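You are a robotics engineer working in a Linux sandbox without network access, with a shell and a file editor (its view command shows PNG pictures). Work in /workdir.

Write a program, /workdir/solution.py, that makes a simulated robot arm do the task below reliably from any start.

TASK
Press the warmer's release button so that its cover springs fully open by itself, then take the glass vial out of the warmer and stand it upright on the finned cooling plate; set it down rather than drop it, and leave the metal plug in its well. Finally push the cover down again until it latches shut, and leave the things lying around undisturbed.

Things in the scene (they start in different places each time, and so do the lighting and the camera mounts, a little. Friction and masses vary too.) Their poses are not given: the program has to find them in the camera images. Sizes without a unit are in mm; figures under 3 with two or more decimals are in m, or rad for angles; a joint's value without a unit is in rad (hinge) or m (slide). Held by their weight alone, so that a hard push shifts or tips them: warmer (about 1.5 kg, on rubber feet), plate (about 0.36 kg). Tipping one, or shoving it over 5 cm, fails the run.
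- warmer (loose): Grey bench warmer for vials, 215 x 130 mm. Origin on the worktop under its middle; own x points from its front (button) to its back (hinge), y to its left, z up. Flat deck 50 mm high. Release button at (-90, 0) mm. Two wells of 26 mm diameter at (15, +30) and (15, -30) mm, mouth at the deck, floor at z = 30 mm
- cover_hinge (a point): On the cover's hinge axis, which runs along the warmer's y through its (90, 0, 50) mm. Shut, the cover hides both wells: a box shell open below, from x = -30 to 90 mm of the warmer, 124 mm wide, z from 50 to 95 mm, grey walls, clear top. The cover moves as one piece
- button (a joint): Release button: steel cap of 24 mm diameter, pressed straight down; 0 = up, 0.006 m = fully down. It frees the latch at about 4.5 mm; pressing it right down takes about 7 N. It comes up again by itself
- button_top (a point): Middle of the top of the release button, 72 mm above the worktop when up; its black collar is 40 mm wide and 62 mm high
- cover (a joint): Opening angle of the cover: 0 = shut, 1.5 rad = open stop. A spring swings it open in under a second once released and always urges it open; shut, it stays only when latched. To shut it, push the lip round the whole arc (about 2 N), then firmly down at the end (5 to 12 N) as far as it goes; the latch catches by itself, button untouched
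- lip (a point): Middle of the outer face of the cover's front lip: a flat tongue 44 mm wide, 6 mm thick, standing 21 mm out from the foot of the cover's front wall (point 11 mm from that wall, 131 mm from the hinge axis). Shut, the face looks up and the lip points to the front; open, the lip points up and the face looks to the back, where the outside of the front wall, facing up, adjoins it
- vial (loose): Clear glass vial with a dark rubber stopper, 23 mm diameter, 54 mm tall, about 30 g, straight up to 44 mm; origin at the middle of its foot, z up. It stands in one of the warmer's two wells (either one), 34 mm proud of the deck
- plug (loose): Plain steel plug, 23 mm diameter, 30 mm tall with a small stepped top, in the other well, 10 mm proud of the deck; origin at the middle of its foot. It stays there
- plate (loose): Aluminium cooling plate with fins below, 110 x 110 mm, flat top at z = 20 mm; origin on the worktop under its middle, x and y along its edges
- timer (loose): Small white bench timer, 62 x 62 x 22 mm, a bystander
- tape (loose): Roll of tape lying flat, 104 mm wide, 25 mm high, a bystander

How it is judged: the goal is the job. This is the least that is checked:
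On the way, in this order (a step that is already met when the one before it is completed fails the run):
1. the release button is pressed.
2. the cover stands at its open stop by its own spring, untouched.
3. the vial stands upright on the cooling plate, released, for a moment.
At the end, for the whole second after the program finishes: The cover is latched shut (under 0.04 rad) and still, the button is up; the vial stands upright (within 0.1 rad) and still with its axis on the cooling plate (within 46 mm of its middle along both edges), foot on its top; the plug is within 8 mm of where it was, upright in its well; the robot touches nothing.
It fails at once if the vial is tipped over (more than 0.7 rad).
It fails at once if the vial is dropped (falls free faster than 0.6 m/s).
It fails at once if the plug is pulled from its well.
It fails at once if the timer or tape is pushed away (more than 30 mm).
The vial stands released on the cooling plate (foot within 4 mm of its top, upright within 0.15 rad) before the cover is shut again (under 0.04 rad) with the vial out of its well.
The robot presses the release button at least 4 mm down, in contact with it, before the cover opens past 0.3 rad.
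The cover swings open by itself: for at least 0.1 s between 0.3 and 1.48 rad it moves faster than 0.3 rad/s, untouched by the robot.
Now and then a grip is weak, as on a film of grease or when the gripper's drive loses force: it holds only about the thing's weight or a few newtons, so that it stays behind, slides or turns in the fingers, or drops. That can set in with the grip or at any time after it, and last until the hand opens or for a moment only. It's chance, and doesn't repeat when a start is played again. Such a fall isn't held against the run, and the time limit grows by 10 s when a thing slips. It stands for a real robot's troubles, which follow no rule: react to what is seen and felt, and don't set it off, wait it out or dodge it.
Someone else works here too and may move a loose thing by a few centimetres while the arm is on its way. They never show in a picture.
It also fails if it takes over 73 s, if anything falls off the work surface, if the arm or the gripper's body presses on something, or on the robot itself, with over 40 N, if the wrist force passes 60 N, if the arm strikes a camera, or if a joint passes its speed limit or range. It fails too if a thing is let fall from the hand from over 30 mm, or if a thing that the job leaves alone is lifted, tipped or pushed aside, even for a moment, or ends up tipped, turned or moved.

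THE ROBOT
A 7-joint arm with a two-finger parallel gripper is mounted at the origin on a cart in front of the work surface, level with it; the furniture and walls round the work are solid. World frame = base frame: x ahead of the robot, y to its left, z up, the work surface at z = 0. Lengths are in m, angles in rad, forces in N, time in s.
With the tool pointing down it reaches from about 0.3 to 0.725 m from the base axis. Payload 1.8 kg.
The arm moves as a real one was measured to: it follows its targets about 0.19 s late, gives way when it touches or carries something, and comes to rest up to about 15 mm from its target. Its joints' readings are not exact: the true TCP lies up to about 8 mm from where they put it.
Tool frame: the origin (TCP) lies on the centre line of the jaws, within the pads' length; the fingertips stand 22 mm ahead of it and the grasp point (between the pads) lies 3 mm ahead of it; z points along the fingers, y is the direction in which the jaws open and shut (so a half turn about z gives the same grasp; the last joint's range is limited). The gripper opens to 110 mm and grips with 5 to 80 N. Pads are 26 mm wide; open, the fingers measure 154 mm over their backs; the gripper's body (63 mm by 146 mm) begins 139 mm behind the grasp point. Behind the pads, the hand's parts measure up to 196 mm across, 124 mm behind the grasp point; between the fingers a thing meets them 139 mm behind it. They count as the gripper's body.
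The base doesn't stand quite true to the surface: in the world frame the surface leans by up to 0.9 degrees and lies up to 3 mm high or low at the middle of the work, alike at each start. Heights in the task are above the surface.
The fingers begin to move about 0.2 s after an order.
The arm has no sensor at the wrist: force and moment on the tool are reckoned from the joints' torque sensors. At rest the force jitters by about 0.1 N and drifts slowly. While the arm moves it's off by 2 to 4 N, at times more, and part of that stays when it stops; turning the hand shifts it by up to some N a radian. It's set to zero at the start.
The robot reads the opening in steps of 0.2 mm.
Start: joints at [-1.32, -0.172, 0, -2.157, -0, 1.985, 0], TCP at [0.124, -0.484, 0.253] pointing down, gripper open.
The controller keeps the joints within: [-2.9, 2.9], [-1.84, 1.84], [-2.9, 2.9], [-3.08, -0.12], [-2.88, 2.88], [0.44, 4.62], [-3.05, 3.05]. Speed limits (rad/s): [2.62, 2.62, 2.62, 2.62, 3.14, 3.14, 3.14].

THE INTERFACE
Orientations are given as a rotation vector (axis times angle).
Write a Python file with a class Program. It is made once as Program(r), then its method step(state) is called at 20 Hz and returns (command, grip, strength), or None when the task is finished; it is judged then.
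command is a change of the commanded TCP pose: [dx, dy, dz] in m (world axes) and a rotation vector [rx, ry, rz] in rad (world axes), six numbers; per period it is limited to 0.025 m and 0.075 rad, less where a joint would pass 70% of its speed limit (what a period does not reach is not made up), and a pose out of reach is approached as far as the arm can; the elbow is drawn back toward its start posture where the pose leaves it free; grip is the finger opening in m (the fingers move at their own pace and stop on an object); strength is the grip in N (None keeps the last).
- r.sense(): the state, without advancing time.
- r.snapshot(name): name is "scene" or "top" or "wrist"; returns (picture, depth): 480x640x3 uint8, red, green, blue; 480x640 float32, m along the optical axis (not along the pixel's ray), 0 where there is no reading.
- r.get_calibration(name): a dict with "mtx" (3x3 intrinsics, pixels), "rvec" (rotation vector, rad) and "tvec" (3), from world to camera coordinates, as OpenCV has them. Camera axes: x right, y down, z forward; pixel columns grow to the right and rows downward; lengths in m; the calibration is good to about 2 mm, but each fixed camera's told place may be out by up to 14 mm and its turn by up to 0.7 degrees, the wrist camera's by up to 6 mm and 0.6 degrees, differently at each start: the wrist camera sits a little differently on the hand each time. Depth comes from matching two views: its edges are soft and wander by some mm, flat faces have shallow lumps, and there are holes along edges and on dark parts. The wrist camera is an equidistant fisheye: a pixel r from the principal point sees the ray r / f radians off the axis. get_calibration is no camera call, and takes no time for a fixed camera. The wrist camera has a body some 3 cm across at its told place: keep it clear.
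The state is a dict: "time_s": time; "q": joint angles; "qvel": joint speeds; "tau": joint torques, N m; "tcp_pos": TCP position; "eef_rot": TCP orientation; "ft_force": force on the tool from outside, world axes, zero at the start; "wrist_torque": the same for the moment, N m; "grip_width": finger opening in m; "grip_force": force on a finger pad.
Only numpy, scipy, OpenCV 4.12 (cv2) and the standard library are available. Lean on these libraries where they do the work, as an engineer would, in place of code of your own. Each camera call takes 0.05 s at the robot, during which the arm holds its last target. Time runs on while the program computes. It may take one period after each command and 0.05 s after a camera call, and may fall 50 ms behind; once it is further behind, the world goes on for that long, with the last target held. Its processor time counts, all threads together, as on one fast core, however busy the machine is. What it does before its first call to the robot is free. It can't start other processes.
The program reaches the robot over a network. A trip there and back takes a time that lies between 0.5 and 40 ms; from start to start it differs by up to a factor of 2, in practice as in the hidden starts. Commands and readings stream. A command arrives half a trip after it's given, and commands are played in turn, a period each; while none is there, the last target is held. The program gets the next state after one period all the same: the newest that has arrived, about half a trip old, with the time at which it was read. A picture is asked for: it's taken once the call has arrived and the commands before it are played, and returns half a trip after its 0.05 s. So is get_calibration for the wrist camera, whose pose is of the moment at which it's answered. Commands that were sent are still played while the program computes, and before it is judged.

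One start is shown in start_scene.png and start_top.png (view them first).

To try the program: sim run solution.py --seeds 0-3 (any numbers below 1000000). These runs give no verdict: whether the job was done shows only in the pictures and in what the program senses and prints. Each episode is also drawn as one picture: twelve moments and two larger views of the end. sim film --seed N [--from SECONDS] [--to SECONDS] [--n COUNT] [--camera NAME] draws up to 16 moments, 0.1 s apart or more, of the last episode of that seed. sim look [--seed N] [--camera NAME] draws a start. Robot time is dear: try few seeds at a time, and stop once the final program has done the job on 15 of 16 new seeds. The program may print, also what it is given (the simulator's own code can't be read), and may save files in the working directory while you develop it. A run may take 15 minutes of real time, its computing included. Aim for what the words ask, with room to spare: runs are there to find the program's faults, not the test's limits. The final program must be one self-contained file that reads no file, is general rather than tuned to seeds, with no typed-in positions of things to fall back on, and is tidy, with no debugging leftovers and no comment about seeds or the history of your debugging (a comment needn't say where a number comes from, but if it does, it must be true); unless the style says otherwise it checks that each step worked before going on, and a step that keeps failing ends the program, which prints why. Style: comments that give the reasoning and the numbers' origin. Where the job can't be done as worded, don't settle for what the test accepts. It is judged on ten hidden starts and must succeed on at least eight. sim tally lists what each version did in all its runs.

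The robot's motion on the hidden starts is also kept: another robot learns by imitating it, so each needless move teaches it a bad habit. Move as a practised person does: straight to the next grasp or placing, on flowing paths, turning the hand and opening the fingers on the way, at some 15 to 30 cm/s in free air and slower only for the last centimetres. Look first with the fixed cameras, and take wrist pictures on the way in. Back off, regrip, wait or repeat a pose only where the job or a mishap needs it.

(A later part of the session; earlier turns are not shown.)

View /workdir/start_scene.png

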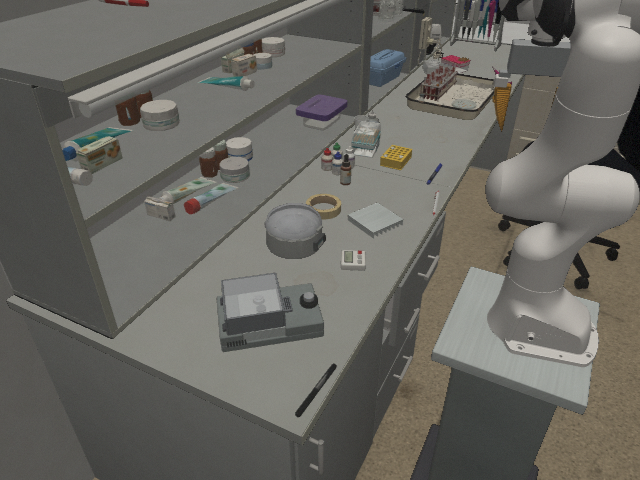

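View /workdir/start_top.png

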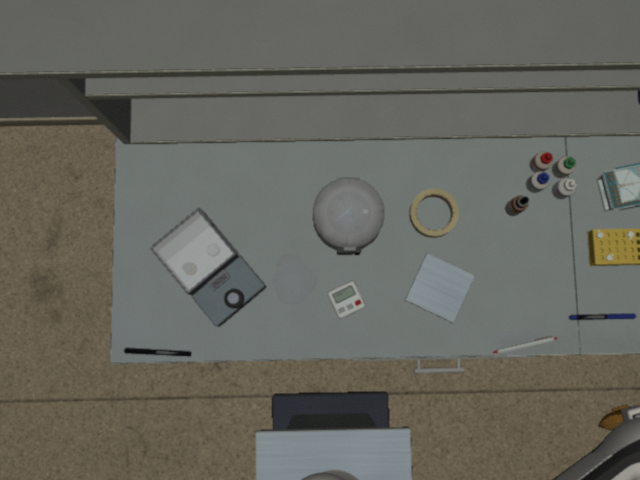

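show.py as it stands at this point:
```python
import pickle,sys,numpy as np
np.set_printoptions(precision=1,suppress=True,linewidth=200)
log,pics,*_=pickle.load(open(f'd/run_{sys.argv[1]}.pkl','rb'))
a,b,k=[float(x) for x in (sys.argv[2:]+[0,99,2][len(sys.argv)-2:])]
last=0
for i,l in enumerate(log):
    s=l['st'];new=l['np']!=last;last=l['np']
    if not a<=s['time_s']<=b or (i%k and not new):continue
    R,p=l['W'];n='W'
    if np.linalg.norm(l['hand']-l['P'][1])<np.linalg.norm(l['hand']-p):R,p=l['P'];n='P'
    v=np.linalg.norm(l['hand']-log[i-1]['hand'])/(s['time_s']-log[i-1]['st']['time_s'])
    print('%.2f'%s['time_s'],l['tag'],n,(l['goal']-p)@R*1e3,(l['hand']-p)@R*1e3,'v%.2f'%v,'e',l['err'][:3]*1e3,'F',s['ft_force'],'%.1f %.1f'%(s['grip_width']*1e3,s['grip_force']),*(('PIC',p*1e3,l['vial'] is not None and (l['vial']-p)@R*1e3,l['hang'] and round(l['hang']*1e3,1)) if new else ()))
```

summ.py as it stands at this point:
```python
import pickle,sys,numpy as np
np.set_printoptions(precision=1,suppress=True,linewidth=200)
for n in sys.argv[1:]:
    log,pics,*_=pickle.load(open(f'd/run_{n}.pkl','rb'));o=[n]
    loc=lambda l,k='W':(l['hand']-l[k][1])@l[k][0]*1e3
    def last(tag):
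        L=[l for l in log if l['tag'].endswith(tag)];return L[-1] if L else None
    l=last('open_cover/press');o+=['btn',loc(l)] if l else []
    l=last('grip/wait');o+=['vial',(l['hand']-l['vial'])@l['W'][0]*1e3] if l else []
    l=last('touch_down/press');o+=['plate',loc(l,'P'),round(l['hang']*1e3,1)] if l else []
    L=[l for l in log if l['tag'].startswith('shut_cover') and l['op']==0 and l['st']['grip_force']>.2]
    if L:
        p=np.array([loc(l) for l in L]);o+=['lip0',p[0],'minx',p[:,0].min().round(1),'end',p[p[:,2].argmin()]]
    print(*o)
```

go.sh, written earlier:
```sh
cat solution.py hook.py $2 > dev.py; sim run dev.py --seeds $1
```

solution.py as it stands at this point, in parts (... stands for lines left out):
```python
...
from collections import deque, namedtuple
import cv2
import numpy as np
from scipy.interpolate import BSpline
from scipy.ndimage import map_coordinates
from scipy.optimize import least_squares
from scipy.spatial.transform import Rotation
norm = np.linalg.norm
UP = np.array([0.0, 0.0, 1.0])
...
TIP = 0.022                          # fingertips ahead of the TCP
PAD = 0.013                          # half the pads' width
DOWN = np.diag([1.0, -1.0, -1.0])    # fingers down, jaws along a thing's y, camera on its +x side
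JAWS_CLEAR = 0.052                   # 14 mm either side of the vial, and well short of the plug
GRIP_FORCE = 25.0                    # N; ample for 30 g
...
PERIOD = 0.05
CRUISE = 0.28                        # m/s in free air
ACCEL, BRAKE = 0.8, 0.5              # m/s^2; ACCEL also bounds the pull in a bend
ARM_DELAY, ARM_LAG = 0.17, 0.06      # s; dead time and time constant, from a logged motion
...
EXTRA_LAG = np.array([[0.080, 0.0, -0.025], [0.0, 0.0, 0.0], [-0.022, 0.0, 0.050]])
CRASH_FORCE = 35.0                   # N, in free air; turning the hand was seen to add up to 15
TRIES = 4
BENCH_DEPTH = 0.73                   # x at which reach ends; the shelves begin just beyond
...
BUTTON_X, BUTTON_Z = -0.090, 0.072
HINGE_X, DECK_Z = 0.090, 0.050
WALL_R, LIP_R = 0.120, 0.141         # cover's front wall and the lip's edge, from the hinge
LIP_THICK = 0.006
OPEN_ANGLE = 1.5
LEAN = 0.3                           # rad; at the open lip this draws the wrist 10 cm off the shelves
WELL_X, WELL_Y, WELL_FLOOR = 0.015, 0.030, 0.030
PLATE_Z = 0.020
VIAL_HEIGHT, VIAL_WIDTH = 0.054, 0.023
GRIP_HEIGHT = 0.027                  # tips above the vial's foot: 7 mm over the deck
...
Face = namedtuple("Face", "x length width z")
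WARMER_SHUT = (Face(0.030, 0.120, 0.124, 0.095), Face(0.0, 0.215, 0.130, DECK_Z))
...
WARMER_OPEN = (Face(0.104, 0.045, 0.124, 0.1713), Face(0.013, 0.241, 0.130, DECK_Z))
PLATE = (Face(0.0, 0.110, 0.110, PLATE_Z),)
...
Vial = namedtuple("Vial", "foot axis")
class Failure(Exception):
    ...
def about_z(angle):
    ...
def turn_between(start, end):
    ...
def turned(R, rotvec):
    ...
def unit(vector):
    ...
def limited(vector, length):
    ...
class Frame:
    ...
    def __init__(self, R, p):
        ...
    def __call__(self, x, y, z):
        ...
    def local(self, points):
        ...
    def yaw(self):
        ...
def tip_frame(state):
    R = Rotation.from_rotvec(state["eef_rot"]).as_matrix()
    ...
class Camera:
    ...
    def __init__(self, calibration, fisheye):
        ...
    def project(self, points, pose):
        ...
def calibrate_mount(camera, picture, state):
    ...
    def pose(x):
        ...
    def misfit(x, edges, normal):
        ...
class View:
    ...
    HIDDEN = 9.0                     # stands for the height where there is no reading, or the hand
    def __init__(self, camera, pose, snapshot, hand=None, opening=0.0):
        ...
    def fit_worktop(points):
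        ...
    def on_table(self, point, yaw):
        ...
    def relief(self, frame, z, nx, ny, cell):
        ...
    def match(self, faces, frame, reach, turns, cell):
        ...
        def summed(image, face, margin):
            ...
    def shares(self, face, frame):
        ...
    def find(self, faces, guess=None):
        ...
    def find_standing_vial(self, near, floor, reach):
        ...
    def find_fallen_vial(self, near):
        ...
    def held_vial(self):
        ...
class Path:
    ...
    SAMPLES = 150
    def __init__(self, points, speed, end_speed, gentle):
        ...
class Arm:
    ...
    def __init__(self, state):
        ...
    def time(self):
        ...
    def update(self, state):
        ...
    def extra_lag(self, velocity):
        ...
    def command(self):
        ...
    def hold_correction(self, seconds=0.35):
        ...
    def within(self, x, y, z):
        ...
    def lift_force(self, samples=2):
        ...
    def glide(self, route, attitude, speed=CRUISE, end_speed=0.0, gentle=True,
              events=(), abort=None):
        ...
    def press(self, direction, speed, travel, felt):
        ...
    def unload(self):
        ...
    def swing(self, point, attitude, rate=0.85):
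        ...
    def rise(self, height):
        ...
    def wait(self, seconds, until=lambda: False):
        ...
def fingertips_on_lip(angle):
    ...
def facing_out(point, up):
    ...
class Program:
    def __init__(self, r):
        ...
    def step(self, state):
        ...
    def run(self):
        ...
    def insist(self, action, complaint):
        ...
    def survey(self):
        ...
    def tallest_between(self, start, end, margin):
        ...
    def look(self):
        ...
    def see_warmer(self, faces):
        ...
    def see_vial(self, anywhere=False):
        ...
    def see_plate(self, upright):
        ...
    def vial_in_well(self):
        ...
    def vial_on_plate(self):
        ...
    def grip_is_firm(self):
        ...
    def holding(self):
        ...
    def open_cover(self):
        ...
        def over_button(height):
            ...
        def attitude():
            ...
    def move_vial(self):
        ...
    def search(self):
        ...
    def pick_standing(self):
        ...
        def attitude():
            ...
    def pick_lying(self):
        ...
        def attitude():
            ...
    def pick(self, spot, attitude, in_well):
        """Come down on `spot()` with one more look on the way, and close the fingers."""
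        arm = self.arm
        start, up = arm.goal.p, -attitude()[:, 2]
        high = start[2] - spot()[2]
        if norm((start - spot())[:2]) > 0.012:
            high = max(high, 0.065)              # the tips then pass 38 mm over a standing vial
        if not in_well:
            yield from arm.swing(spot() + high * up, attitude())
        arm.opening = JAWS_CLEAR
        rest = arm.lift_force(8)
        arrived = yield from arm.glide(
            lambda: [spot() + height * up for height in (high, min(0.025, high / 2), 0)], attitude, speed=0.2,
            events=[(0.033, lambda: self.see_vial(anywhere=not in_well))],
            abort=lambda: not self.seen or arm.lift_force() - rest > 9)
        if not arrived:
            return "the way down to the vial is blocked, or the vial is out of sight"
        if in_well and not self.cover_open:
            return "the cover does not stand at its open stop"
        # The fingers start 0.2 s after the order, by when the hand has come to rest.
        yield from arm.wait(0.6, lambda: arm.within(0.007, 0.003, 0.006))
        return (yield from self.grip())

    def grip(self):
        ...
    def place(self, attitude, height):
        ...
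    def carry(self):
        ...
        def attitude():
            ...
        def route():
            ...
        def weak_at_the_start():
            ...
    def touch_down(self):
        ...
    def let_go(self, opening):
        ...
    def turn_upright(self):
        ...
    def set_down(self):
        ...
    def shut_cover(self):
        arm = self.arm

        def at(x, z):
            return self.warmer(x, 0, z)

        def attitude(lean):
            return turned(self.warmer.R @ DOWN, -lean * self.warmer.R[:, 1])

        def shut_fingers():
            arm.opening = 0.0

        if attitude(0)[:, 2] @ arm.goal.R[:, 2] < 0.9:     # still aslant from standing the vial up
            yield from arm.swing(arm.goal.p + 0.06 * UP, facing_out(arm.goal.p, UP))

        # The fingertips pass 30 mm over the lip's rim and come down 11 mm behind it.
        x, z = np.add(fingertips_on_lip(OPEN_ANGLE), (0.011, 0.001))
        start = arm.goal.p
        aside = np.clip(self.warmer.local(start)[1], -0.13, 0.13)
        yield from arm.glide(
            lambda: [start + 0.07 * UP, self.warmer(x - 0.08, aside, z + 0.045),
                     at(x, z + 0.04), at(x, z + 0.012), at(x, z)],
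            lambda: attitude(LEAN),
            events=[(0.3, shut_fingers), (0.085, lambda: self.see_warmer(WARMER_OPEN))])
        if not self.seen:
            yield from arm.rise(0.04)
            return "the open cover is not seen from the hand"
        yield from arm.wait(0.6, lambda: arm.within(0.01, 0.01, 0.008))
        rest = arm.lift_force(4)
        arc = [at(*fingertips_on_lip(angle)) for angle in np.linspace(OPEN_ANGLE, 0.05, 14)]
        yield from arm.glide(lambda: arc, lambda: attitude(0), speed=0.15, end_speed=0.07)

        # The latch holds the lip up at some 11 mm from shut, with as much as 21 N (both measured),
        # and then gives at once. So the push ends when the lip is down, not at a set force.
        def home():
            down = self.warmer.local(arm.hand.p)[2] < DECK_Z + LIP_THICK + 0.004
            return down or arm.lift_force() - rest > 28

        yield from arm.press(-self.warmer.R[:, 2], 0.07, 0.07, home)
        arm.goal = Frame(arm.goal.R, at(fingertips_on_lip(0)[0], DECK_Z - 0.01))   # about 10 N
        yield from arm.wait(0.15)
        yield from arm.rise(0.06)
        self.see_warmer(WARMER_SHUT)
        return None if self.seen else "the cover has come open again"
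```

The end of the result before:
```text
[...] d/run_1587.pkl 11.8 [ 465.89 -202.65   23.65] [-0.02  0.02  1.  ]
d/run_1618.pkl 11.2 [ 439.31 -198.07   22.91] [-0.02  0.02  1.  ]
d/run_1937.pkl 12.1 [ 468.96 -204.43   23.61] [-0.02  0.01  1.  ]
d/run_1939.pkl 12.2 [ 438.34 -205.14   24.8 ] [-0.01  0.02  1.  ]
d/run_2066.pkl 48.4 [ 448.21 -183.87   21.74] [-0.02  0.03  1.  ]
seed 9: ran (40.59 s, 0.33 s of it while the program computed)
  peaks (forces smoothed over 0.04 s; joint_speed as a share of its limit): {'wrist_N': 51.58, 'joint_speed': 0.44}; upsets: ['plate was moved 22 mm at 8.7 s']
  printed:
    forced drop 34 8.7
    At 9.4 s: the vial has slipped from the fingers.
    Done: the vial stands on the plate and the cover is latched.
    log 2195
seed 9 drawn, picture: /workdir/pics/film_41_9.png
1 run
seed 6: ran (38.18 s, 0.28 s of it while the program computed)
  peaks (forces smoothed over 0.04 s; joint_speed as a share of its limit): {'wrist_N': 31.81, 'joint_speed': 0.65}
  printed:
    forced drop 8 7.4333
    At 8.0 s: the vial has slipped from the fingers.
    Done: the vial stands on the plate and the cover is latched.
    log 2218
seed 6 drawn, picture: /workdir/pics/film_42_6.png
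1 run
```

```bash
cd /workdir; cat > pk.py <<'E'
import pickle,sys,numpy as np,subprocess
log=pickle.load(open(f'd/run_{sys.argv[1]}.pkl','rb'))[0]
F=np.array([np.linalg.norm(l['st']['ft_force']) for l in log]);t=log[F.argmax()]['st']['time_s']
subprocess.run(f'python3 show.py {sys.argv[1]} {t-1.2} {t+.5} 1|cut -c1-170',shell=True)
print(np.array([l['st']['q'] for l in log]).min(0).round(2),np.array([l['st']['q'] for l in log]).max(0).round(2))
E
python3 pk.py 2195; python3 pk.py 2218 | tail -1; python3 show.py 2195 9 33 10 | cut -c1-200
```

View /workdir/pics/film_41_9.png

```text
36.85 shut_cover/glide W [-41.3  -0.   89.8] [-28.3  -1.8 123.7] v0.16 e [ 7.2  8.5 -3.2] F [-4.9  4.8  0.3] 0.4 0.7
36.90 shut_cover/glide W [-43.   -0.   83.6] [-34.2  -1.4 118.6] v0.16 e [ 6.8  7.9 -2.8] F [-2.7  5.   0.5] 0.4 0.7
36.95 shut_cover/glide W [-44.2   0.   78. ] [-39.5  -0.9 113.2] v0.15 e [ 6.3  7.2 -2.4] F [-5.2  4.6 -0.1] 0.4 0.7
37.00 shut_cover/glide W [-45.1  -0.   73.1] [-44.   -0.5 107.7] v0.14 e [ 5.7  6.5 -1.9] F [-3.7  5.3  1.6] 0.4 0.7
37.05 shut_cover/glide W [-45.8  -0.   68.7] [-47.3  -0.2 101.9] v0.13 e [ 5.1  5.9 -1.3] F [-3.5  3.2  1.5] 0.4 0.7
37.10 shut_cover/glide W [-46.4  -0.   64.8] [-49.3   0.   95.9] v0.13 e [ 4.7  5.3 -0.6] F [-4.8  4.9  2.1] 0.4 0.8
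37.15 shut_cover/glide W [-46.7  -0.   63.1] [-50.7   0.3  89.9] v0.12 e [4.3 4.9 0.1] F [-5.5  3.3  3.2] 0.4 1.0
37.20 shut_cover/press W [-46.7   0.   59.6] [-52.1   0.5  83.8] v0.12 e [3.8 4.4 0.6] F [-5.1  3.5  1.1] 0.4 1.0
37.25 shut_cover/press W [-46.7   0.   56.1] [-53.3   0.6  78.1] v0.12 e [3.8 4.4 0.6] F [-4.   3.4  0.4] 0.4 1.0
37.30 shut_cover/press W [-46.7   0.   52.6] [-54.    0.8  72.7] v0.11 e [3.8 4.4 0.6] F [-5.   2.8  2.4] 0.4 1.1
37.35 shut_cover/press W [-46.7   0.   49.1] [-54.1   0.7  68.7] v0.08 e [3.8 4.4 0.6] F [-8.   2.4 10.3] 0.4 6.1
37.40 shut_cover/press W [-46.7   0.   45.6] [-54.4   0.7  66.8] v0.04 e [3.8 4.4 0.6] F [-7.3  2.7 10.1] 0.4 5.9
37.45 shut_cover/press W [-46.7   0.   42.1] [-54.5   0.7  66.1] v0.02 e [3.8 4.4 0.6] F [-8.6  2.5 10.6] 0.4 5.5
37.50 shut_cover/press W [-46.7   0.   38.6] [-54.4   0.7  65.5] v0.01 e [3.8 4.4 0.6] F [-8.4  2.5 12.2] 0.4 6.5
37.55 shut_cover/press W [-46.7   0.   35.1] [-54.4   0.6  65.1] v0.01 e [3.8 4.4 0.6] F [-9.8  2.1 14.5] 0.4 7.7
37.60 shut_cover/press W [-46.7   0.   31.6] [-54.4   0.6  64.9] v0.01 e [3.8 4.4 0.6] F [-10.5   2.4  16. ] 0.4 8.7
37.65 shut_cover/press W [-46.7   0.   28.1] [-54.4   0.6  64.6] v0.01 e [3.8 4.4 0.6] F [-10.2   2.   18.2] 0.4 9.7
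37.70 shut_cover/press W [-46.7   0.   24.6] [-54.4   0.6  64.3] v0.01 e [3.8 4.4 0.6] F [-11.8   2.8  19.6] 0.4 10.8
37.75 shut_cover/press W [-46.7   0.   21.1] [-54.3   0.5  64. ] v0.01 e [3.8 4.4 0.6] F [-12.9   2.8  22.3] 0.4 12.1
37.80 shut_cover/press W [-46.7   0.   17.6] [-54.3   0.5  63.7] v0.01 e [3.8 4.4 0.6] F [-12.9   1.8  24.9] 0.4 13.2
37.85 shut_cover/press W [-46.7   0.   14.1] [-54.3   0.5  63.4] v0.01 e [3.8 4.4 0.6] F [-13.9   1.7  27.7] 0.4 14.4
37.90 shut_cover/press W [-46.7   0.   10.6] [-54.4   0.5  63.1] v0.01 e [3.8 4.4 0.6] F [-14.    1.2  26. ] 0.4 13.5
37.95 shut_cover/press W [-46.7   0.    7.1] [-53.2  -0.1  60.6] v0.06 e [3.8 4.4 0.6] F [-4.6  4.   4.3] 0.4 0.0
38.00 shut_cover/wait W [-47.  -0.  40.] [-51.4  -0.7  53.3] v0.15 e [3.8 4.4 0.6] F [-10.3   2.2  18.4] 0.4 10.3
38.05 shut_cover/wait W [-47.  -0.  40.] [-51.   -1.2  49.2] v0.08 e [3.8 4.4 0.6] F [-29.3  -0.2  64.4] 0.4 35.4
38.10 shut_cover/wait W [-47.  -0.  40.] [-51.1  -1.   51.5] v0.05 e [3.8 4.4 0.6] F [-16.1   0.1  26.2] 0.4 12.7
38.15 shut_cover/rise/glide W [-46.9  -0.4  53.9] [-51.1  -0.9  51.9] v0.01 e [3.8 4.4 0.6] F [-14.1   1.2  21.6] 0.4 12.1
38.20 shut_cover/rise/glide W [-46.8  -0.5  57.9] [-51.3  -1.   52.8] v0.02 e [3.8 4.4 0.6] F [-13.    1.7  17.5] 0.4 9.9
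38.25 shut_cover/rise/glide W [-46.7  -0.6  63.9] [-51.3  -1.   54.1] v0.03 e [3.8 4.4 0.6] F [-10.9   2.   12.4] 0.4 7.0
38.30 shut_cover/rise/glide W [-46.7  -0.9  71.9] [-51.4  -0.8  55.3] v0.02 e [3.8 4.4 0.6] F [-8.   3.3  5.6] 0.4 4.6
38.35 shut_cover/rise/glide W [-46.6  -1.1  81.4] [-51.5  -0.9  56.6] v0.03 e [3.8 4.4 0.6] F [-6.1  3.4  1.3] 0.4 2.0
38.40 shut_cover/rise/glide W [-46.5  -1.3  89.4] [-51.7  -0.8  57.9] v0.03 e [3.8 4.4 0.6] F [-5.8  4.3 -1.8] 0.4 0.8
38.45 shut_cover/rise/glide W [-46.4  -1.5  96.2] [-51.9  -1.   59.8] v0.04 e [3.8 4.4 0.6] F [-4.4  4.5 -4. ] 0.4 0.0
38.50 shut_cover/rise/glide W [-46.3  -1.7 101.8] [-52.5  -1.3  62.9] v0.06 e [3.8 4.4 0.6] F [-4.4  4.7 -4.2] 0.4 0.0
38.55 shut_cover/rise/glide W [-46.3  -1.8 106. ] [-53.1  -1.9  67.7] v0.10 e [3.8 4.4 0.6] F [-4.2  3.3 -4.1] 0.4 0.0
[-1.32 -0.53 -0.26 -2.58 -0.07  1.94 -2.55] [ 0.31  0.32  0.46 -2.05  0.81  2.64  0.66]
[-1.32 -0.56 -0.31 -2.62 -0.07  1.99 -2.45] [ 0.42  0.4   0.49 -2.09  0.8   2.53  1.58]
9.07 move_vial/carry/glide P [ 12.9  -6.3 106.7] [ 67.9  -5.6 119.5] v0.23 e [ 4.9 -4.3 -2.5] F [-1.9  4.5  0.2] 25.3 0.0
9.57 move_vial/search/wait P [-0.5 -3.5 87.1] [-2.1 -0.3 90.3] v0.09 e [ 0.8 -3.   0.7] F [-1.6  2.2 -0.5] 0.4 0.0
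9.82 move_vial/search/rise/glide P [-0.5 -3.6 89.1] [ 3.  -0.3 85.2] v0.02 e [-1.1 -1.1 -0.5] F [-1.5  2.8 -0.4] 50.3 0.0 PIC [ 443.3 -194.1    6.8] [11.2  0.5 -6.6] 29.9
10.13 move_vial/search/rise/glide P [ -0.9  -4.4 124.1] [ 1.9 -2.3 86.7] v0.02 e [-1.1 -1.1 -0.5] F [-1.2  2.4 -2.6] 51.9 0.0
10.63 move_vial/search/rise/wait P [ -1.1  -4.9 145.1] [  1.6 -10.1 145.7] v0.06 e [ 3.5  1.1 -3.8] F [-1.6  2.3 -1.7] 51.9 0.0
10.78 move_vial/search/wait P [ -1.1  -4.9 145.1] [  0.9  -7.7 146.9] v0.02 e [ 4.3  1.6 -3.4] F [-0.5  2.1 -1.1] 51.9 0.0 PIC [ 443.3 -194.1    6.8] [164.8 -12.   10. ] 29.9
11.09 move_vial/pick_lying/pick/swing P [  5.4  -7.1 145.8] [  7.4  -6.9 146.9] v0.00 e [ 4.3  2.8 -2.8] F [-0.7  2.1 -1.5] 51.9 0.0 PIC [ 439.6 -200.5    6.2] [170.4 -16.4  11.7] 29.9
11.37 move_vial/pick_lying/pick/swing P [  9.   -7.3 145.8] [  7.4  -6.2 146.8] v0.00 e [ 4.1  3.8 -2.4] F [-0.9  2.5 -0.4] 51.9 0.0
11.87 move_vial/pick_lying/pick/swing P [ 47.5  -9.  146.4] [ 22.8  -8.  146.3] v0.06 e [ 3.3  4.8 -1.8] F [-2.6  1.1 -1.3] 51.9 0.0
12.37 move_vial/pick_lying/pick/swing P [104.3 -11.4 147.2] [ 75.5 -13.8 146.8] v0.13 e [ 4.9  2.4 -1.5] F [-3.3  3.1  0.5] 51.9 0.0
12.87 move_vial/pick_lying/pick/swing P [142.7 -13.1 147.7] [127.3 -13.5 146.3] v0.08 e [ 7.6  2.1 -2.1] F [-4.5  2.7 -0.8] 51.9 0.0
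13.37 move_vial/pick_lying/pick/glide P [146.6 -13.3 107.8] [145.2 -10.9 144.7] v0.03 e [ 7.3  1.3 -3.7] F [-7.5  2.3  0.1] 51.9 0.0
13.87 move_vial/pick_lying/pick/glide P [146.6 -13.3  26.6] [147.7  -7.9  57.4] v0.20 e [ 4.4  2.4 -3.5] F [-5.7  4.4 -2.2] 51.9 0.0
13.92 move_vial/pick_lying/pick/glide P [148.6 -14.   21.5] [147.7  -7.5  48.8] v0.17 e [ 3.6  2.7 -3.8] F [-5.3  1.4 -2. ] 51.9 0.0 PIC [ 439.6 -200.5    6.2] [177.2 -18.2  14.1] 29.9
14.48 move_vial/pick_lying/pick/glide P [153.1 -15.5   5.8] [146.7  -8.   19.3] v0.01 e [-3.4  0.4  0.6] F [-11.9   1.    8.5] 51.9 6.8
14.98 move_vial/pick_lying/pick/wait P [153.1 -15.5   5.8] [147.8  -5.3  12.6] v0.02 e [-13.   -4.2  10.8] F [-18.7   0.8  14.5] 51.9 9.2
15.48 move_vial/carry/glide P [153.1 -15.5   7.7] [152.2 -17.2   8.5] v0.13 e [-15.6  -5.2  11.4] F [-12.8   0.4  23.1] 20.3 25.0
15.98 move_vial/carry/glide P [141.1 -14.3  92.2] [155.5 -23.7  26.8] v0.18 e [-14.3  -5.    7.3] F [-6.   3.4 -3.6] 20.3 25.0
16.38 move_vial/carry/glide P [39.6 -6.1 98.3] [125.9 -24.9  97.3] v0.22 e [-0.7  0.5 -1.8] F [-3.3  6.5 -0.6] 20.3 25.0 PIC [ 439.6 -200.5    6.2] [177.2 -18.2  14.1] -8.0
16.55 move_vial/carry/glide P [20.5 -5.  97.1] [ 77.2 -18.5 100.4] v0.32 e [ 2.6  0.3 -1.3] F [-2.7  1.5 -3.3] 20.3 25.0
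17.00 move_vial/carry/glide P [-2.7 -4.  64.3] [-4.1  0.2 88.9] v0.08 e [ 3.5 -2.2 -1.3] F [-3.6  2.6 -0.9] 20.3 25.0 PIC [ 439.1 -197.6    6.2] [174.6 -17.4  13.6] -8.0
17.12 move_vial/carry/glide P [-2.1 -3.7 61.7] [-3.5  0.6 80. ] v0.08 e [ 2.8 -2.  -1.2] F [-1.1  3.4 -1. ] 20.3 25.0
17.62 move_vial/turn_upright/swing P [-0.7 -2.9 52.5] [ 1.9 -1.8 52.3] v0.02 e [ 1.5  3.  -1. ] F [-1.1  3.  -1.5] 20.3 25.0
18.12 move_vial/turn_upright/swing P [ 0.5 -2.1 45.3] [ 1.1 -3.2 50.9] v0.01 e [ 2.3  4.1 -0.8] F [-1.8  3.3 -1.3] 20.3 25.0
18.62 move_vial/turn_upright/swing P [ 2.1 -1.2 36.2] [ 1.3 -0.6 42.5] v0.02 e [1.7 4.4 0.5] F [-2.9  4.5 -2.8] 20.3 25.0
19.12 move_vial/turn_upright/swing P [ 2.9 -0.7 31.5] [ 2.5 -0.1 33.5] v0.01 e [1.2 4.5 0.5] F [-5.5  3.5 -1.1] 20.3 25.0
19.62 move_vial/turn_upright/touch_down/press P [ 2.9 -0.7 26.3] [ 2.9 -0.5 31.8] v0.00 e [0.8 4.4 0.7] F [-5.7  2.9 -0.3] 20.3 25.0
20.12 move_vial/turn_upright/let_go/wait P [ 2.8 -0.9 27.2] [ 2.  -3.3 27.4] v0.00 e [0.8 4.4 0.7] F [-6.1  4.1 -1.6] 25.1 0.0
20.62 move_vial/turn_upright/swing P [ 3.7 -1.1 30.9] [ 0.4 -2.7 27.1] v0.01 e [1.7 2.5 0.5] F [-5.2  4.7 -1.2] 39.0 0.0
21.12 move_vial/turn_upright/swing P [ 5.4 -1.6 38.7] [ 3.6  8.3 35.3] v0.04 e [-5.3  2.7 -0.8] F [-6.4  3.3 -2.1] 39.0 0.0
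21.62 move_vial/turn_upright/swing P [ 6.4 -1.9 43.1] [ 5.   1.8 40.8] v0.02 e [-10.    3.    0.9] F [-6.3  2.8 -0.5] 39.0 0.1
22.12 move_vial/turn_upright/wait P [ 6.5 -1.9 43.1] [ 6.7 -5.7 37.9] v0.02 e [-9.1  0.7 -5.1] F [-6.3  3.3 -0.6] 39.0 0.0
22.62 move_vial/turn_upright/wait P [ 6.5 -1.9 43.1] [ 5.7 -7.4 40.6] v0.01 e [-3.8  0.5 -8.5] F [-6.2  1.4 -0.3] 39.0 0.0
23.12 move_vial/turn_upright/wait P [ 6.5 -1.9 43.1] [ 7.2 -8.5 45.7] v0.02 e [ 2.6 -1.4 -6.8] F [-6.8  2.3 -1.2] 39.0 0.0
23.62 move_vial/turn_upright/wait P [ 6.5 -1.9 43.1] [ 8.7 -5.5 45.9] v0.01 e [ 6.9  0.7 -3.6] F [-5.8  2.5 -1.5] 39.0 0.0
24.12 move_vial/turn_upright/touch_down/press P [ 6.5 -1.9 27.4] [ 7.3 -2.6 40.3] v0.02 e [ 7.5  0.9 -3.2] F [-5.4  1.5 -0.8] 39.0 0.0
24.62 move_vial/turn_upright/grip/wait P [ 6.3 -2.3 30.6] [ 8.2  0.3 26. ] v0.02 e [ 7.5  0.9 -3.2] F [-6.4  2.2 -1.6] 39.0 0.1
25.12 move_vial/turn_upright/swing P [ 6.5 -1.9 70.1] [ 5.5 -1.9 35.2] v0.07 e [ 7.5  0.9 -3.2] F [-7.   3.9 -2.7] 20.5 24.1
25.62 move_vial/turn_upright/swing P [ 6.5 -1.9 70.1] [ 2.4 -6.3 69.8] v0.01 e [ 7.5  0.9 -3.2] F [-6.6  2.6 -0.9] 20.5 24.1
26.12 move_vial/turn_upright/swing P [ 6.5 -1.9 70.1] [ 6.5 -2.  70.6] v0.01 e [ 8.9 -1.1 -3.2] F [-4.6  1.3 -1.4] 20.5 24.1
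26.62 move_vial/turn_upright/swing P [ 6.5 -1.9 70.1] [ 6.9  0.9 70.8] v0.01 e [ 6.3 -0.8 -2.3] F [-3.6  2.6  0.7] 20.5 24.1
27.12 move_vial/turn_upright/swing P [ 6.5 -2.  69.8] [ 7.6  0.5 70.6] v0.00 e [ 4.1  1.3 -2. ] F [-0.9  1.5  2.3] 20.5 24.1
27.62 move_vial/turn_upright/swing P [ 6.7 -2.4 66.5] [ 6.7 -1.1 68.4] v0.01 e [ 3.1  1.8 -2.3] F [-1.  -0.5  0.3] 20.5 24.1
28.12 move_vial/turn_upright/swing P [ 7.  -3.  61.9] [ 6.2 -0.1 64.4] v0.01 e [ 1.3  1.3 -2.7] F [-0.8 -1.1 -0.1] 20.5 24.1
28.62 move_vial/turn_upright/swing P [ 7.1 -3.4 59.2] [ 7.6  1.  60.7] v0.01 e [-1.9  2.1 -2.8] F [-1.1 -1.2 -2.3] 20.5 24.1
29.12 move_vial/turn_upright/swing P [ 7.1 -3.4 46.1] [ 8.   2.  57.4] v0.03 e [-5.8  3.4 -2.5] F [-0.5 -3.5 -2.9] 20.5 24.1
29.62 move_vial/set_down/touch_down/press P [ 7.1 -3.4 39.1] [ 8.9 -1.5 45.8] v0.01 e [-8.2  4.6 -2.3] F [-1.2 -4.7 -1.8] 20.5 24.1
30.12 move_vial/set_down/let_go/wait P [ 7.  -3.6 39.1] [ 8.2 -5.4 39.3] v0.01 e [-8.2  4.6 -2.3] F [-2.6 -2.3 -0.9] 20.3 24.5
30.62 shut_cover/swing P [ 6.3 -4.8 89.2] [ 6.1 -9.3 46.7] v0.08 e [-6.8  4.6 -2.6] F [-1.5 -2.4 -4.7] 51.9 0.0 PIC [ 439.1 -197.6    6.2] [ 1.7 -6.  15.2] 8.0
31.18 shut_cover/swing P [ 6.2 -5.1 99.6] [ 5.8 -7.3 90.6] v0.05 e [ 2.1  0.1 -3.3] F [-2.  -2.3 -2.7] 51.9 0.0
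31.68 shut_cover/swing P [  5.9  -5.6 121.4] [  7.9  -9.3 107. ] v0.06 e [ 3.9  1.  -6.2] F [-1.  -1.9 -3.6] 51.9 0.0
32.18 shut_cover/swing P [  5.6  -6.1 141.9] [  6.9 -13.9 134.8] v0.03 e [ 8.9  3.2 -1. ] F [-2.2  1.5 -2.3] 51.9 0.0
32.68 shut_cover/glide P [  5.5  -6.3 151. ] [  6.2  -4.7 145.4] v0.03 e [10.   4.8 -1.5] F [-1.2  2.  -0.8] 51.9 0.0
```

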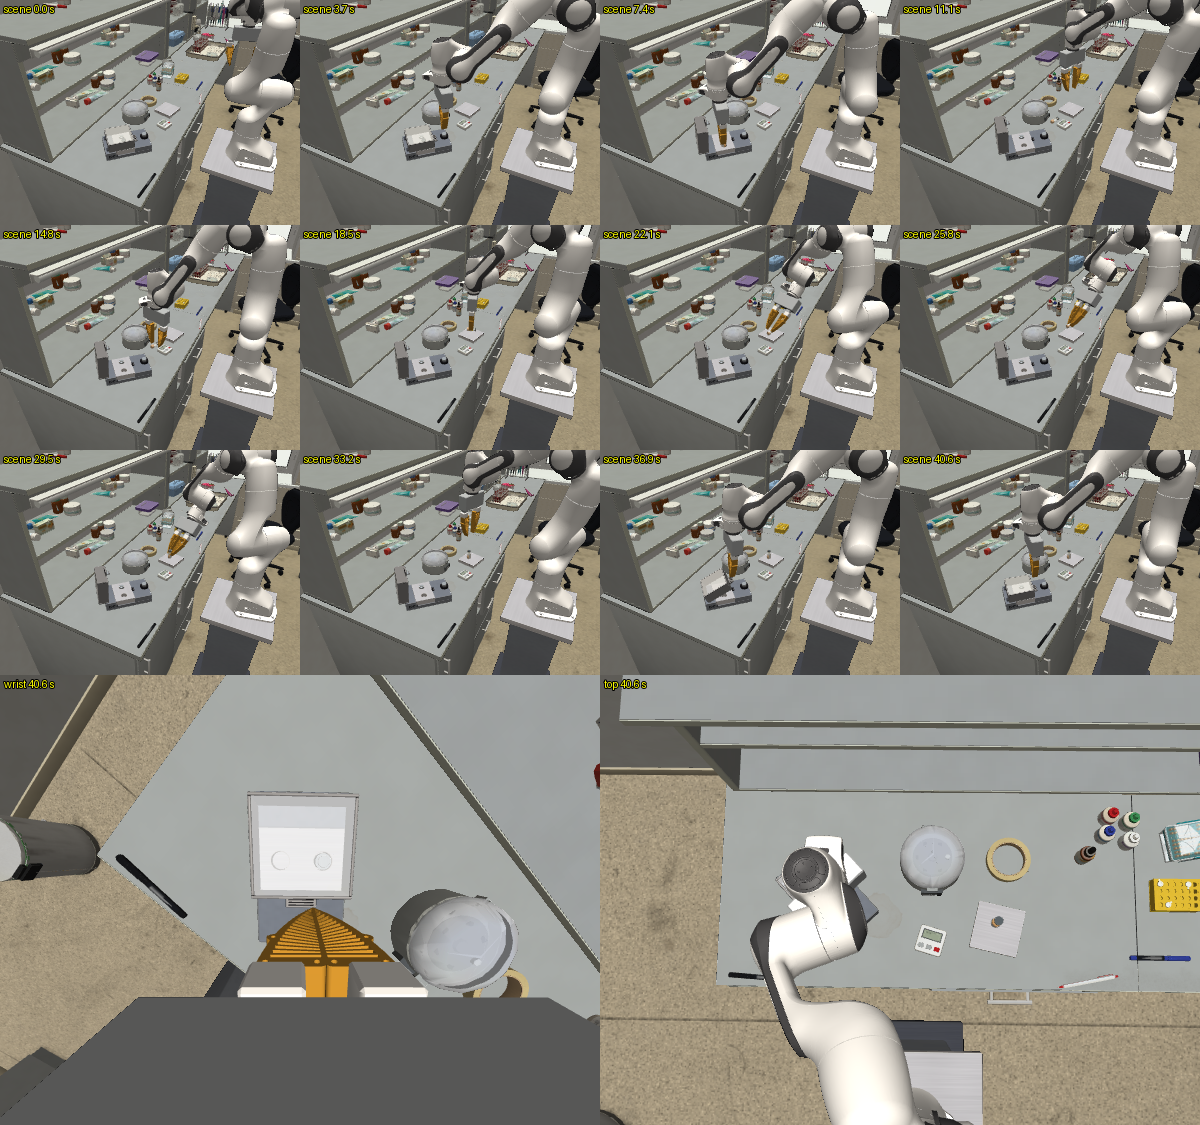

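```bash
cd /workdir; cat > latch.py <<'E'

_Q=Program
class Program(_Q):
    def run(s):
        s.survey();yield
        arm=s.arm;press0=arm.press
        for k,(cap,slow) in enumerate([(8,.006),(8,.006),(5,.015),(5,.015),(12,.01)]):
            arm.press=press0
            yield from s.open_cover()
            def press(d,v,tr,felt):
                rest=arm.lift_force(4)-1.5
                yield from press0(d,.04,tr,lambda:felt() or arm.lift_force()-rest>cap)
                o=[];n=0
                def f():
                    nonlocal n;n+=1
                    if n==4 and k<2:s.r.snapshot('scene')
                    l=s.warmer.local(arm.hand.p);o.append('%.1f/%.0f'%(l[2]*1e3,2*arm.state['grip_force']));return felt()
                yield from press0(d,slow,.03,f)
                print(cap,slow,round(s.warmer.local(arm.hand.p)[0]*1e3,1),*o[::2])
            arm.press=press
            print((yield from s.shut_cover()))
E
bash go.sh 9 latch.py
```

```text
seed 9: ran (52.07 s, 0.25 s of it while the program computed)
  peaks (forces smoothed over 0.04 s; joint_speed as a share of its limit): {'wrist_N': 34.57, 'joint_speed': 0.22}
  printed:
    8 0.006 -52.5 66.7/11 66.6/9 66.6/9 66.6/9 66.6/9 66.6/9 66.5/9 66.4/10 66.4/10 66.3/10 66.2/11 66.2/11 66.1/11 66.0/12 66.0/12 65.9/13 65.8/13 65.8/13 65.7/14 65.7/14 65.5/10 64.2/16 64.2/16 64.2/16 64.2/16 64.2/16 64.1/16 64.1/16 64.0/17 64.0/17 63.9/18 63.8/18 63.8/18 63.7/19 63.7/19 63.6/20 63.6/20 63.5/20 63.2/19 55.8/5
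    None
    8 0.006 -53.1 66.6/11 66.4/9 66.4/9 66.4/9 66.4/9 66.4/9 66.3/9 66.3/10 66.2/10 66.1/10 66.1/11 66.0/11 65.9/11 65.9/12 65.8/12 65.7/13 65.7/13 65.6/13 65.6/14 65.5/14 65.4/14 65.4/15 65.3/15 63.8/15 59.1/0
    None
    5 0.015 -52.9 68.2/12 66.4/9 66.4/9 66.4/8 66.4/9 66.2/10 66.0/11 65.9/12 65.7/13 65.5/14 65.4/15 64.9/10 62.5/0 59.0/0
    None
    5 0.015 -52.9 68.1/12 66.4/8 66.3/7 66.2/8 66.0/9 65.9/10 65.7/11 65.5/12 65.4/13 65.2/14 65.1/15 64.5/12 62.6/0 59.2/0
    None
    12 0.01 -52.2 66.2/12 65.8/13 64.4/16 64.3/16 64.3/16 64.2/16 64.1/17 64.0/17 63.9/18 63.8/19 63.7/19 63.7/20 63.6/21 63.5/21 63.4/22 63.3/23 63.2/23 63.1/24 63.1/25 63.0/25 62.9/26 60.9/0 55.2/8
    None
    Done: the vial stands on the plate and the cover is latched.
    log 2300
seed 9 drawn, picture: /workdir/pics/film_43_9.png
1 run
```

```bash
cd /workdir; python3 - <<'E'
import pickle,cv2,numpy as np
log,pics,*_=pickle.load(open('d/run_2300.pkl','rb'))
T=[cv2.resize(p[2][230:370,190:370,::-1],None,fx=5,fy=5,interpolation=cv2.INTER_CUBIC) for p in pics if p[0]=='scene']
cv2.imwrite('m.png',np.hstack(T[:2]))
E
python3 show.py 2300 11 14 4 | cut -c1-170
```

View /workdir/m.png

```text
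11.18 press/press W [-46.7   0.   41.3] [-54.3   2.3  64.2] v0.00 e [3.  5.6 0.5] F [-10.7   2.5  14.6] 0.4 7.8
11.38 press/press W [-46.7   0.   40.1] [-54.3   2.3  64.2] v0.00 e [3.  5.6 0.5] F [-10.7   2.3  14.7] 0.4 7.8
11.57 press/press W [-46.7   0.   38.9] [-54.3   2.3  64.1] v0.00 e [3.  5.6 0.5] F [-10.8   1.9  15.2] 0.4 8.1
11.78 press/press W [-46.7   0.   37.7] [-54.3   2.3  64. ] v0.00 e [3.  5.6 0.5] F [-11.8   1.6  15.9] 0.4 8.5
11.97 press/press W [-46.7   0.   36.5] [-54.3   2.3  63.9] v0.00 e [3.  5.6 0.5] F [-12.    1.2  16.4] 0.4 8.9
12.18 press/press W [-46.7   0.   35.3] [-54.3   2.2  63.8] v0.00 e [3.  5.6 0.5] F [-11.7   1.3  17.5] 0.4 9.3
12.38 press/press W [-46.7   0.   34.1] [-54.3   2.2  63.6] v0.00 e [3.  5.6 0.5] F [-11.8   1.5  18.4] 0.4 9.7
12.57 press/press W [-46.7   0.   32.9] [-54.3   2.2  63.5] v0.00 e [3.  5.6 0.5] F [-11.9   1.2  19.6] 0.4 10.1
12.78 press/press W [-46.7   0.   31.7] [-53.3   1.6  60.9] v0.05 e [3.  5.6 0.5] F [-5.6  3.7  1.2] 0.4 0.0
12.97 rise/glide W [-46.8  -0.4  54.2] [-52.    0.7  52.3] v0.03 e [3.  5.6 0.5] F [-12.7   1.5  16.6] 0.4 9.0
13.18 rise/glide W [-46.5  -1.1  81.7] [-52.1   0.8  55.4] v0.02 e [3.  5.6 0.5] F [-7.2  1.6  2.9] 0.4 2.9
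13.38 rise/glide W [-46.2  -1.7 106.4] [-52.4   0.2  67.8] v0.10 e [3.  5.6 0.5] F [-5.1  2.5 -2.8] 0.4 0.0
13.57 rise/glide W [-46.2  -1.9 112.2] [-49.4  -2.9  96.6] v0.14 e [ 1.8  3.7 -3.5] F [-5.3  3.9 -3.6] 0.4 0.0
13.78 rise/wait W [-46.2  -1.9 112.2] [-46.2  -4.6 112.1] v0.04 e [ 3.7  3.2 -3.4] F [-5.   3.1 -1.5] 0.4 0.0
13.88 glide W [-48.2  -6.7 113.9] [-46.4  -9.5 112.5] v0.01 e [ 3.7  2.7 -3.4] F [-4.4  3.8 -3.2] 0.4 0.0 PIC [511.5 202.8   4.9] [16.  31.5 29.6] None
13.99 glide W [-53.   -5.5 117.6] [-47.5  -8.4 112.2] v0.01 e [ 3.6  2.3 -3.5] F [-4.1  3.5 -2. ] 0.4 0.0 PIC [511.5 202.8   4.8] [16.3 31.3 29.6] None
```

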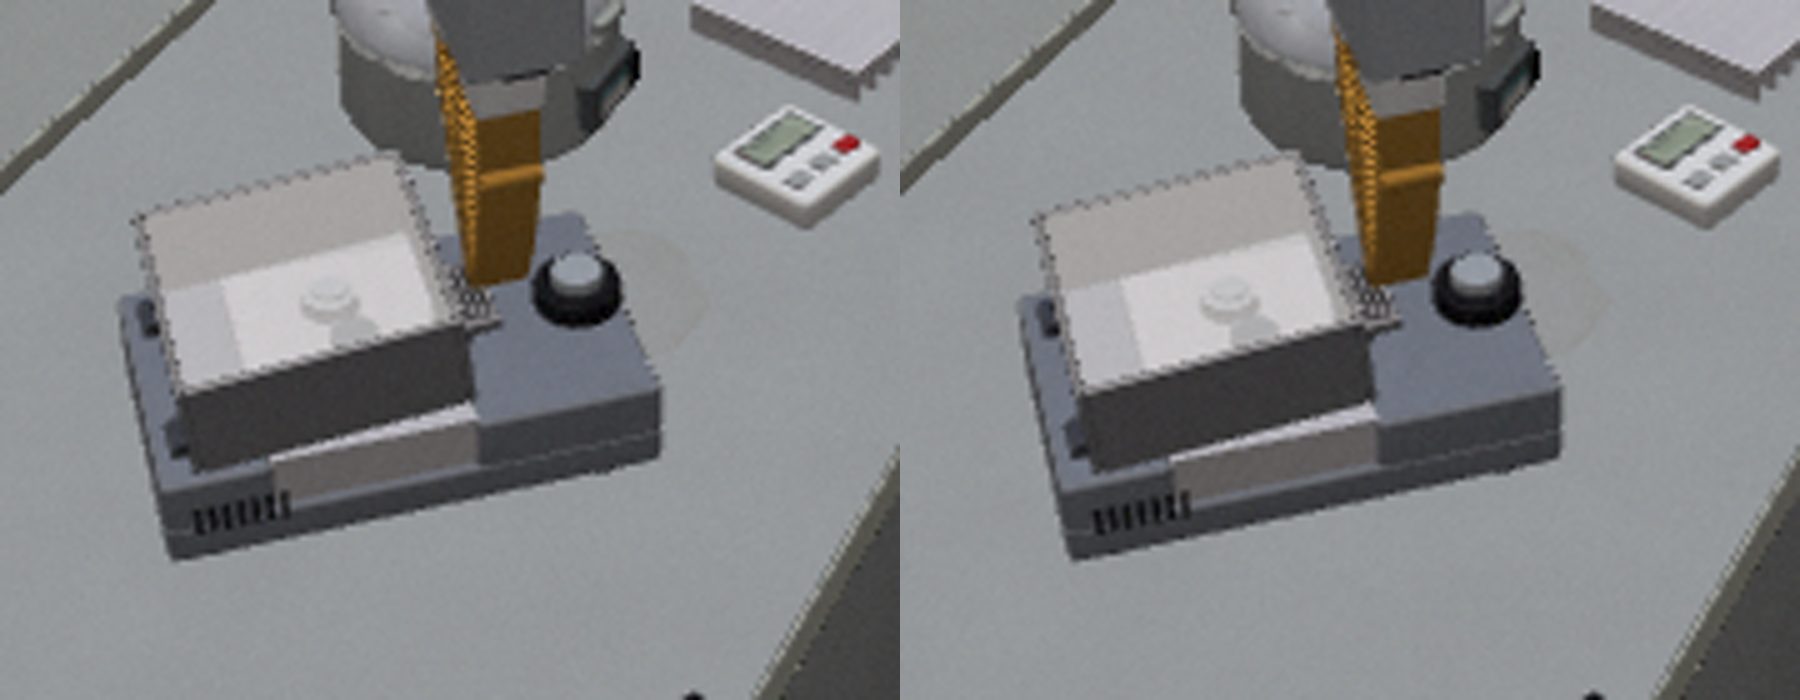

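```bash
cd /workdir; python3 - <<'E'
s=open('solution.py').read()
def rep(a,b):
    global s
    assert s.count(a)==1,a
    s=s.replace(a,b)
def between(a,b,new):
    global s
    i=s.index(a);j=s.index(b,i) if b else len(s)
    s=s[:i]+new+s[j:]
between("        # The latch holds the lip up","        yield from arm.rise(0.06)\n        self.see_warmer(WARMER_SHUT)",'''        # The latch was measured to stick some 12 mm short of shut, up to 15 or even 27 N, and then
        # to give at once. The arm is a wound spring by then: it is wound slowly, and eased off at
        # the first drop in force, so that it does not slam the cover onto its stop.
        down = -self.warmer.R[:, 2]

        def given():
            shut = self.warmer.local(arm.hand.p)[2] < DECK_Z + LIP_THICK + 0.004
            dropped = max(force[2] for force in arm.forces) - arm.lift_force(1) > 8
            return shut or dropped or arm.lift_force() - rest > 32

        yield from arm.press(down, 0.06, 0.04, lambda: given() or arm.lift_force(1) - rest > 6)
        yield from arm.press(down, 0.025, 0.045, given)
        arm.goal = Frame(arm.goal.R, at(fingertips_on_lip(0)[0], DECK_Z - 0.004))
        yield from arm.wait(0.2)
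        yield from arm.press(down, 0.04, 0.015, lambda: arm.lift_force() - rest > 8)   # right home
''')
rep("speed=0.15, end_speed=0.07","speed=0.15, end_speed=0.06")
rep("""        yield from arm.wait(0.6, lambda: arm.within(0.007, 0.003, 0.006))
""","""        yield from arm.wait(0.6, lambda: arm.within(0.007, 0.003, 0.006) or blocked())
        if blocked():
            return "the fingers have met something beside the vial"
""") if 0 else None
open('solution.py','w').write(s)
E
bash go.sh 100-107 | tee out.txt | grep -v 'drawn\|printed'; python3 summ.py $(awk '/ log /{print $2}' out.txt)
```

```text
seed 100: ran (19.96 s, 0.16 s of it while the program computed)
  peaks (forces smoothed over 0.04 s; joint_speed as a share of its limit): {'wrist_N': 17.42, 'joint_speed': 0.28}
    Done: the vial stands on the plate and the cover is latched.
    log 2370
seed 101: ran (19.28 s, 0.11 s of it while the program computed)
  peaks (forces smoothed over 0.04 s; joint_speed as a share of its limit): {'wrist_N': 17.13, 'joint_speed': 0.28}
    Done: the vial stands on the plate and the cover is latched.
    log 2372
seed 102: ran (19.37 s, 0.2 s of it while the program computed)
  peaks (forces smoothed over 0.04 s; joint_speed as a share of its limit): {'wrist_N': 17.51, 'joint_speed': 0.28}; upsets: ['plate was moved 26 mm at 1.7 s']
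    Done: the vial stands on the plate and the cover is latched.
    log 2374
seed 103: ran (19.85 s, 0.1 s of it while the program computed)
  peaks (forces smoothed over 0.04 s; joint_speed as a share of its limit): {'wrist_N': 19.1, 'joint_speed': 0.21}; upsets: ['plate was moved 18 mm at 1.7 s']
    Done: the vial stands on the plate and the cover is latched.
    log 2377
seed 104: ran (20.78 s, 0.15 s of it while the program computed)
  peaks (forces smoothed over 0.04 s; joint_speed as a share of its limit): {'wrist_N': 18.31, 'joint_speed': 0.27}
    Done: the vial stands on the plate and the cover is latched.
    log 2403
seed 105: ran (20.73 s, 0.11 s of it while the program computed)
  peaks (forces smoothed over 0.04 s; joint_speed as a share of its limit): {'wrist_N': 18.9, 'joint_speed': 0.29}; upsets: ['plate was moved 29 mm at 9.7 s']
    Done: the vial stands on the plate and the cover is latched.
    log 2406
seed 106: ran (19.36 s, 0.2 s of it while the program computed)
  peaks (forces smoothed over 0.04 s; joint_speed as a share of its limit): {'wrist_N': 16.6, 'joint_speed': 0.23}
    Done: the vial stands on the plate and the cover is latched.
    log 2409
seed 107: ran (22.57 s, 0.11 s of it while the program computed)
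  peaks (forces smoothed over 0.04 s; joint_speed as a share of its limit): {'wrist_N': 17.25, 'joint_speed': 0.28}
    At 7.7 s: the grip has gone weak.
    At 9.1 s: the grip has gone weak.
    Done: the vial stands on the plate and the cover is latched.
    log 2427
8 run
2370 btn [-88.1   1.   66.7] vial [ 2.  -0.1 27.9] plate [ 1.6 -5.8 48. ] 29.5 lip0 [103.3   0.1 179.8] minx -54.3 end [-52.    0.2  54.1]
2372 btn [-88.9   0.3  66.3] vial [ 1.8 -1.  28.1] plate [ 3.1  1.7 47.1] 28.7 lip0 [103.4   0.3 180.1] minx -54.0 end [-51.7   0.4  52.2]
2374 btn [-89.3   0.2  66. ] vial [ 1.1 -0.6 27. ] plate [-3.1  1.4 46.4] 27.8 lip0 [103.3  -0.  180.2] minx -53.5 end [-51.1   1.8  52.9]
2377 btn [-88.7   0.6  66. ] vial [ 2.3  0.1 29. ] plate [ 1.5  5.9 47.8] 29.7 lip0 [103.4   0.1 180.1] minx -53.6 end [-51.    0.3  51.3]
2403 btn [-88.5   1.5  65.5] vial [ 2.4 -0.1 28. ] plate [ 2.9  3.7 47.3] 27.9 lip0 [102.7  -0.6 180.3] minx -53.9 end [-51.7   0.7  52.6]
2406 btn [-89.4   0.4  67. ] vial [ 2.  -1.1 28.9] plate [-4.2  3.4 48.2] 28.8 lip0 [102.8  -1.3 180.4] minx -54.1 end [-51.8   1.7  52.5]
2409 btn [-88.4   0.2  66.1] vial [ 1.9  0.3 28. ] plate [-2.1  4.9 48.9] 28.8 lip0 [103.3   0.3 179.9] minx -54.1 end [-51.8   0.4  52.3]
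2427 btn [-88.9   0.8  66.6] vial [-2.6  0.2 25.8] plate [-1.1  2.  45.8] 25.9 lip0 [103.4   0.1 179.9] minx -53.3 end [-51.4  -0.6  52.2]
```

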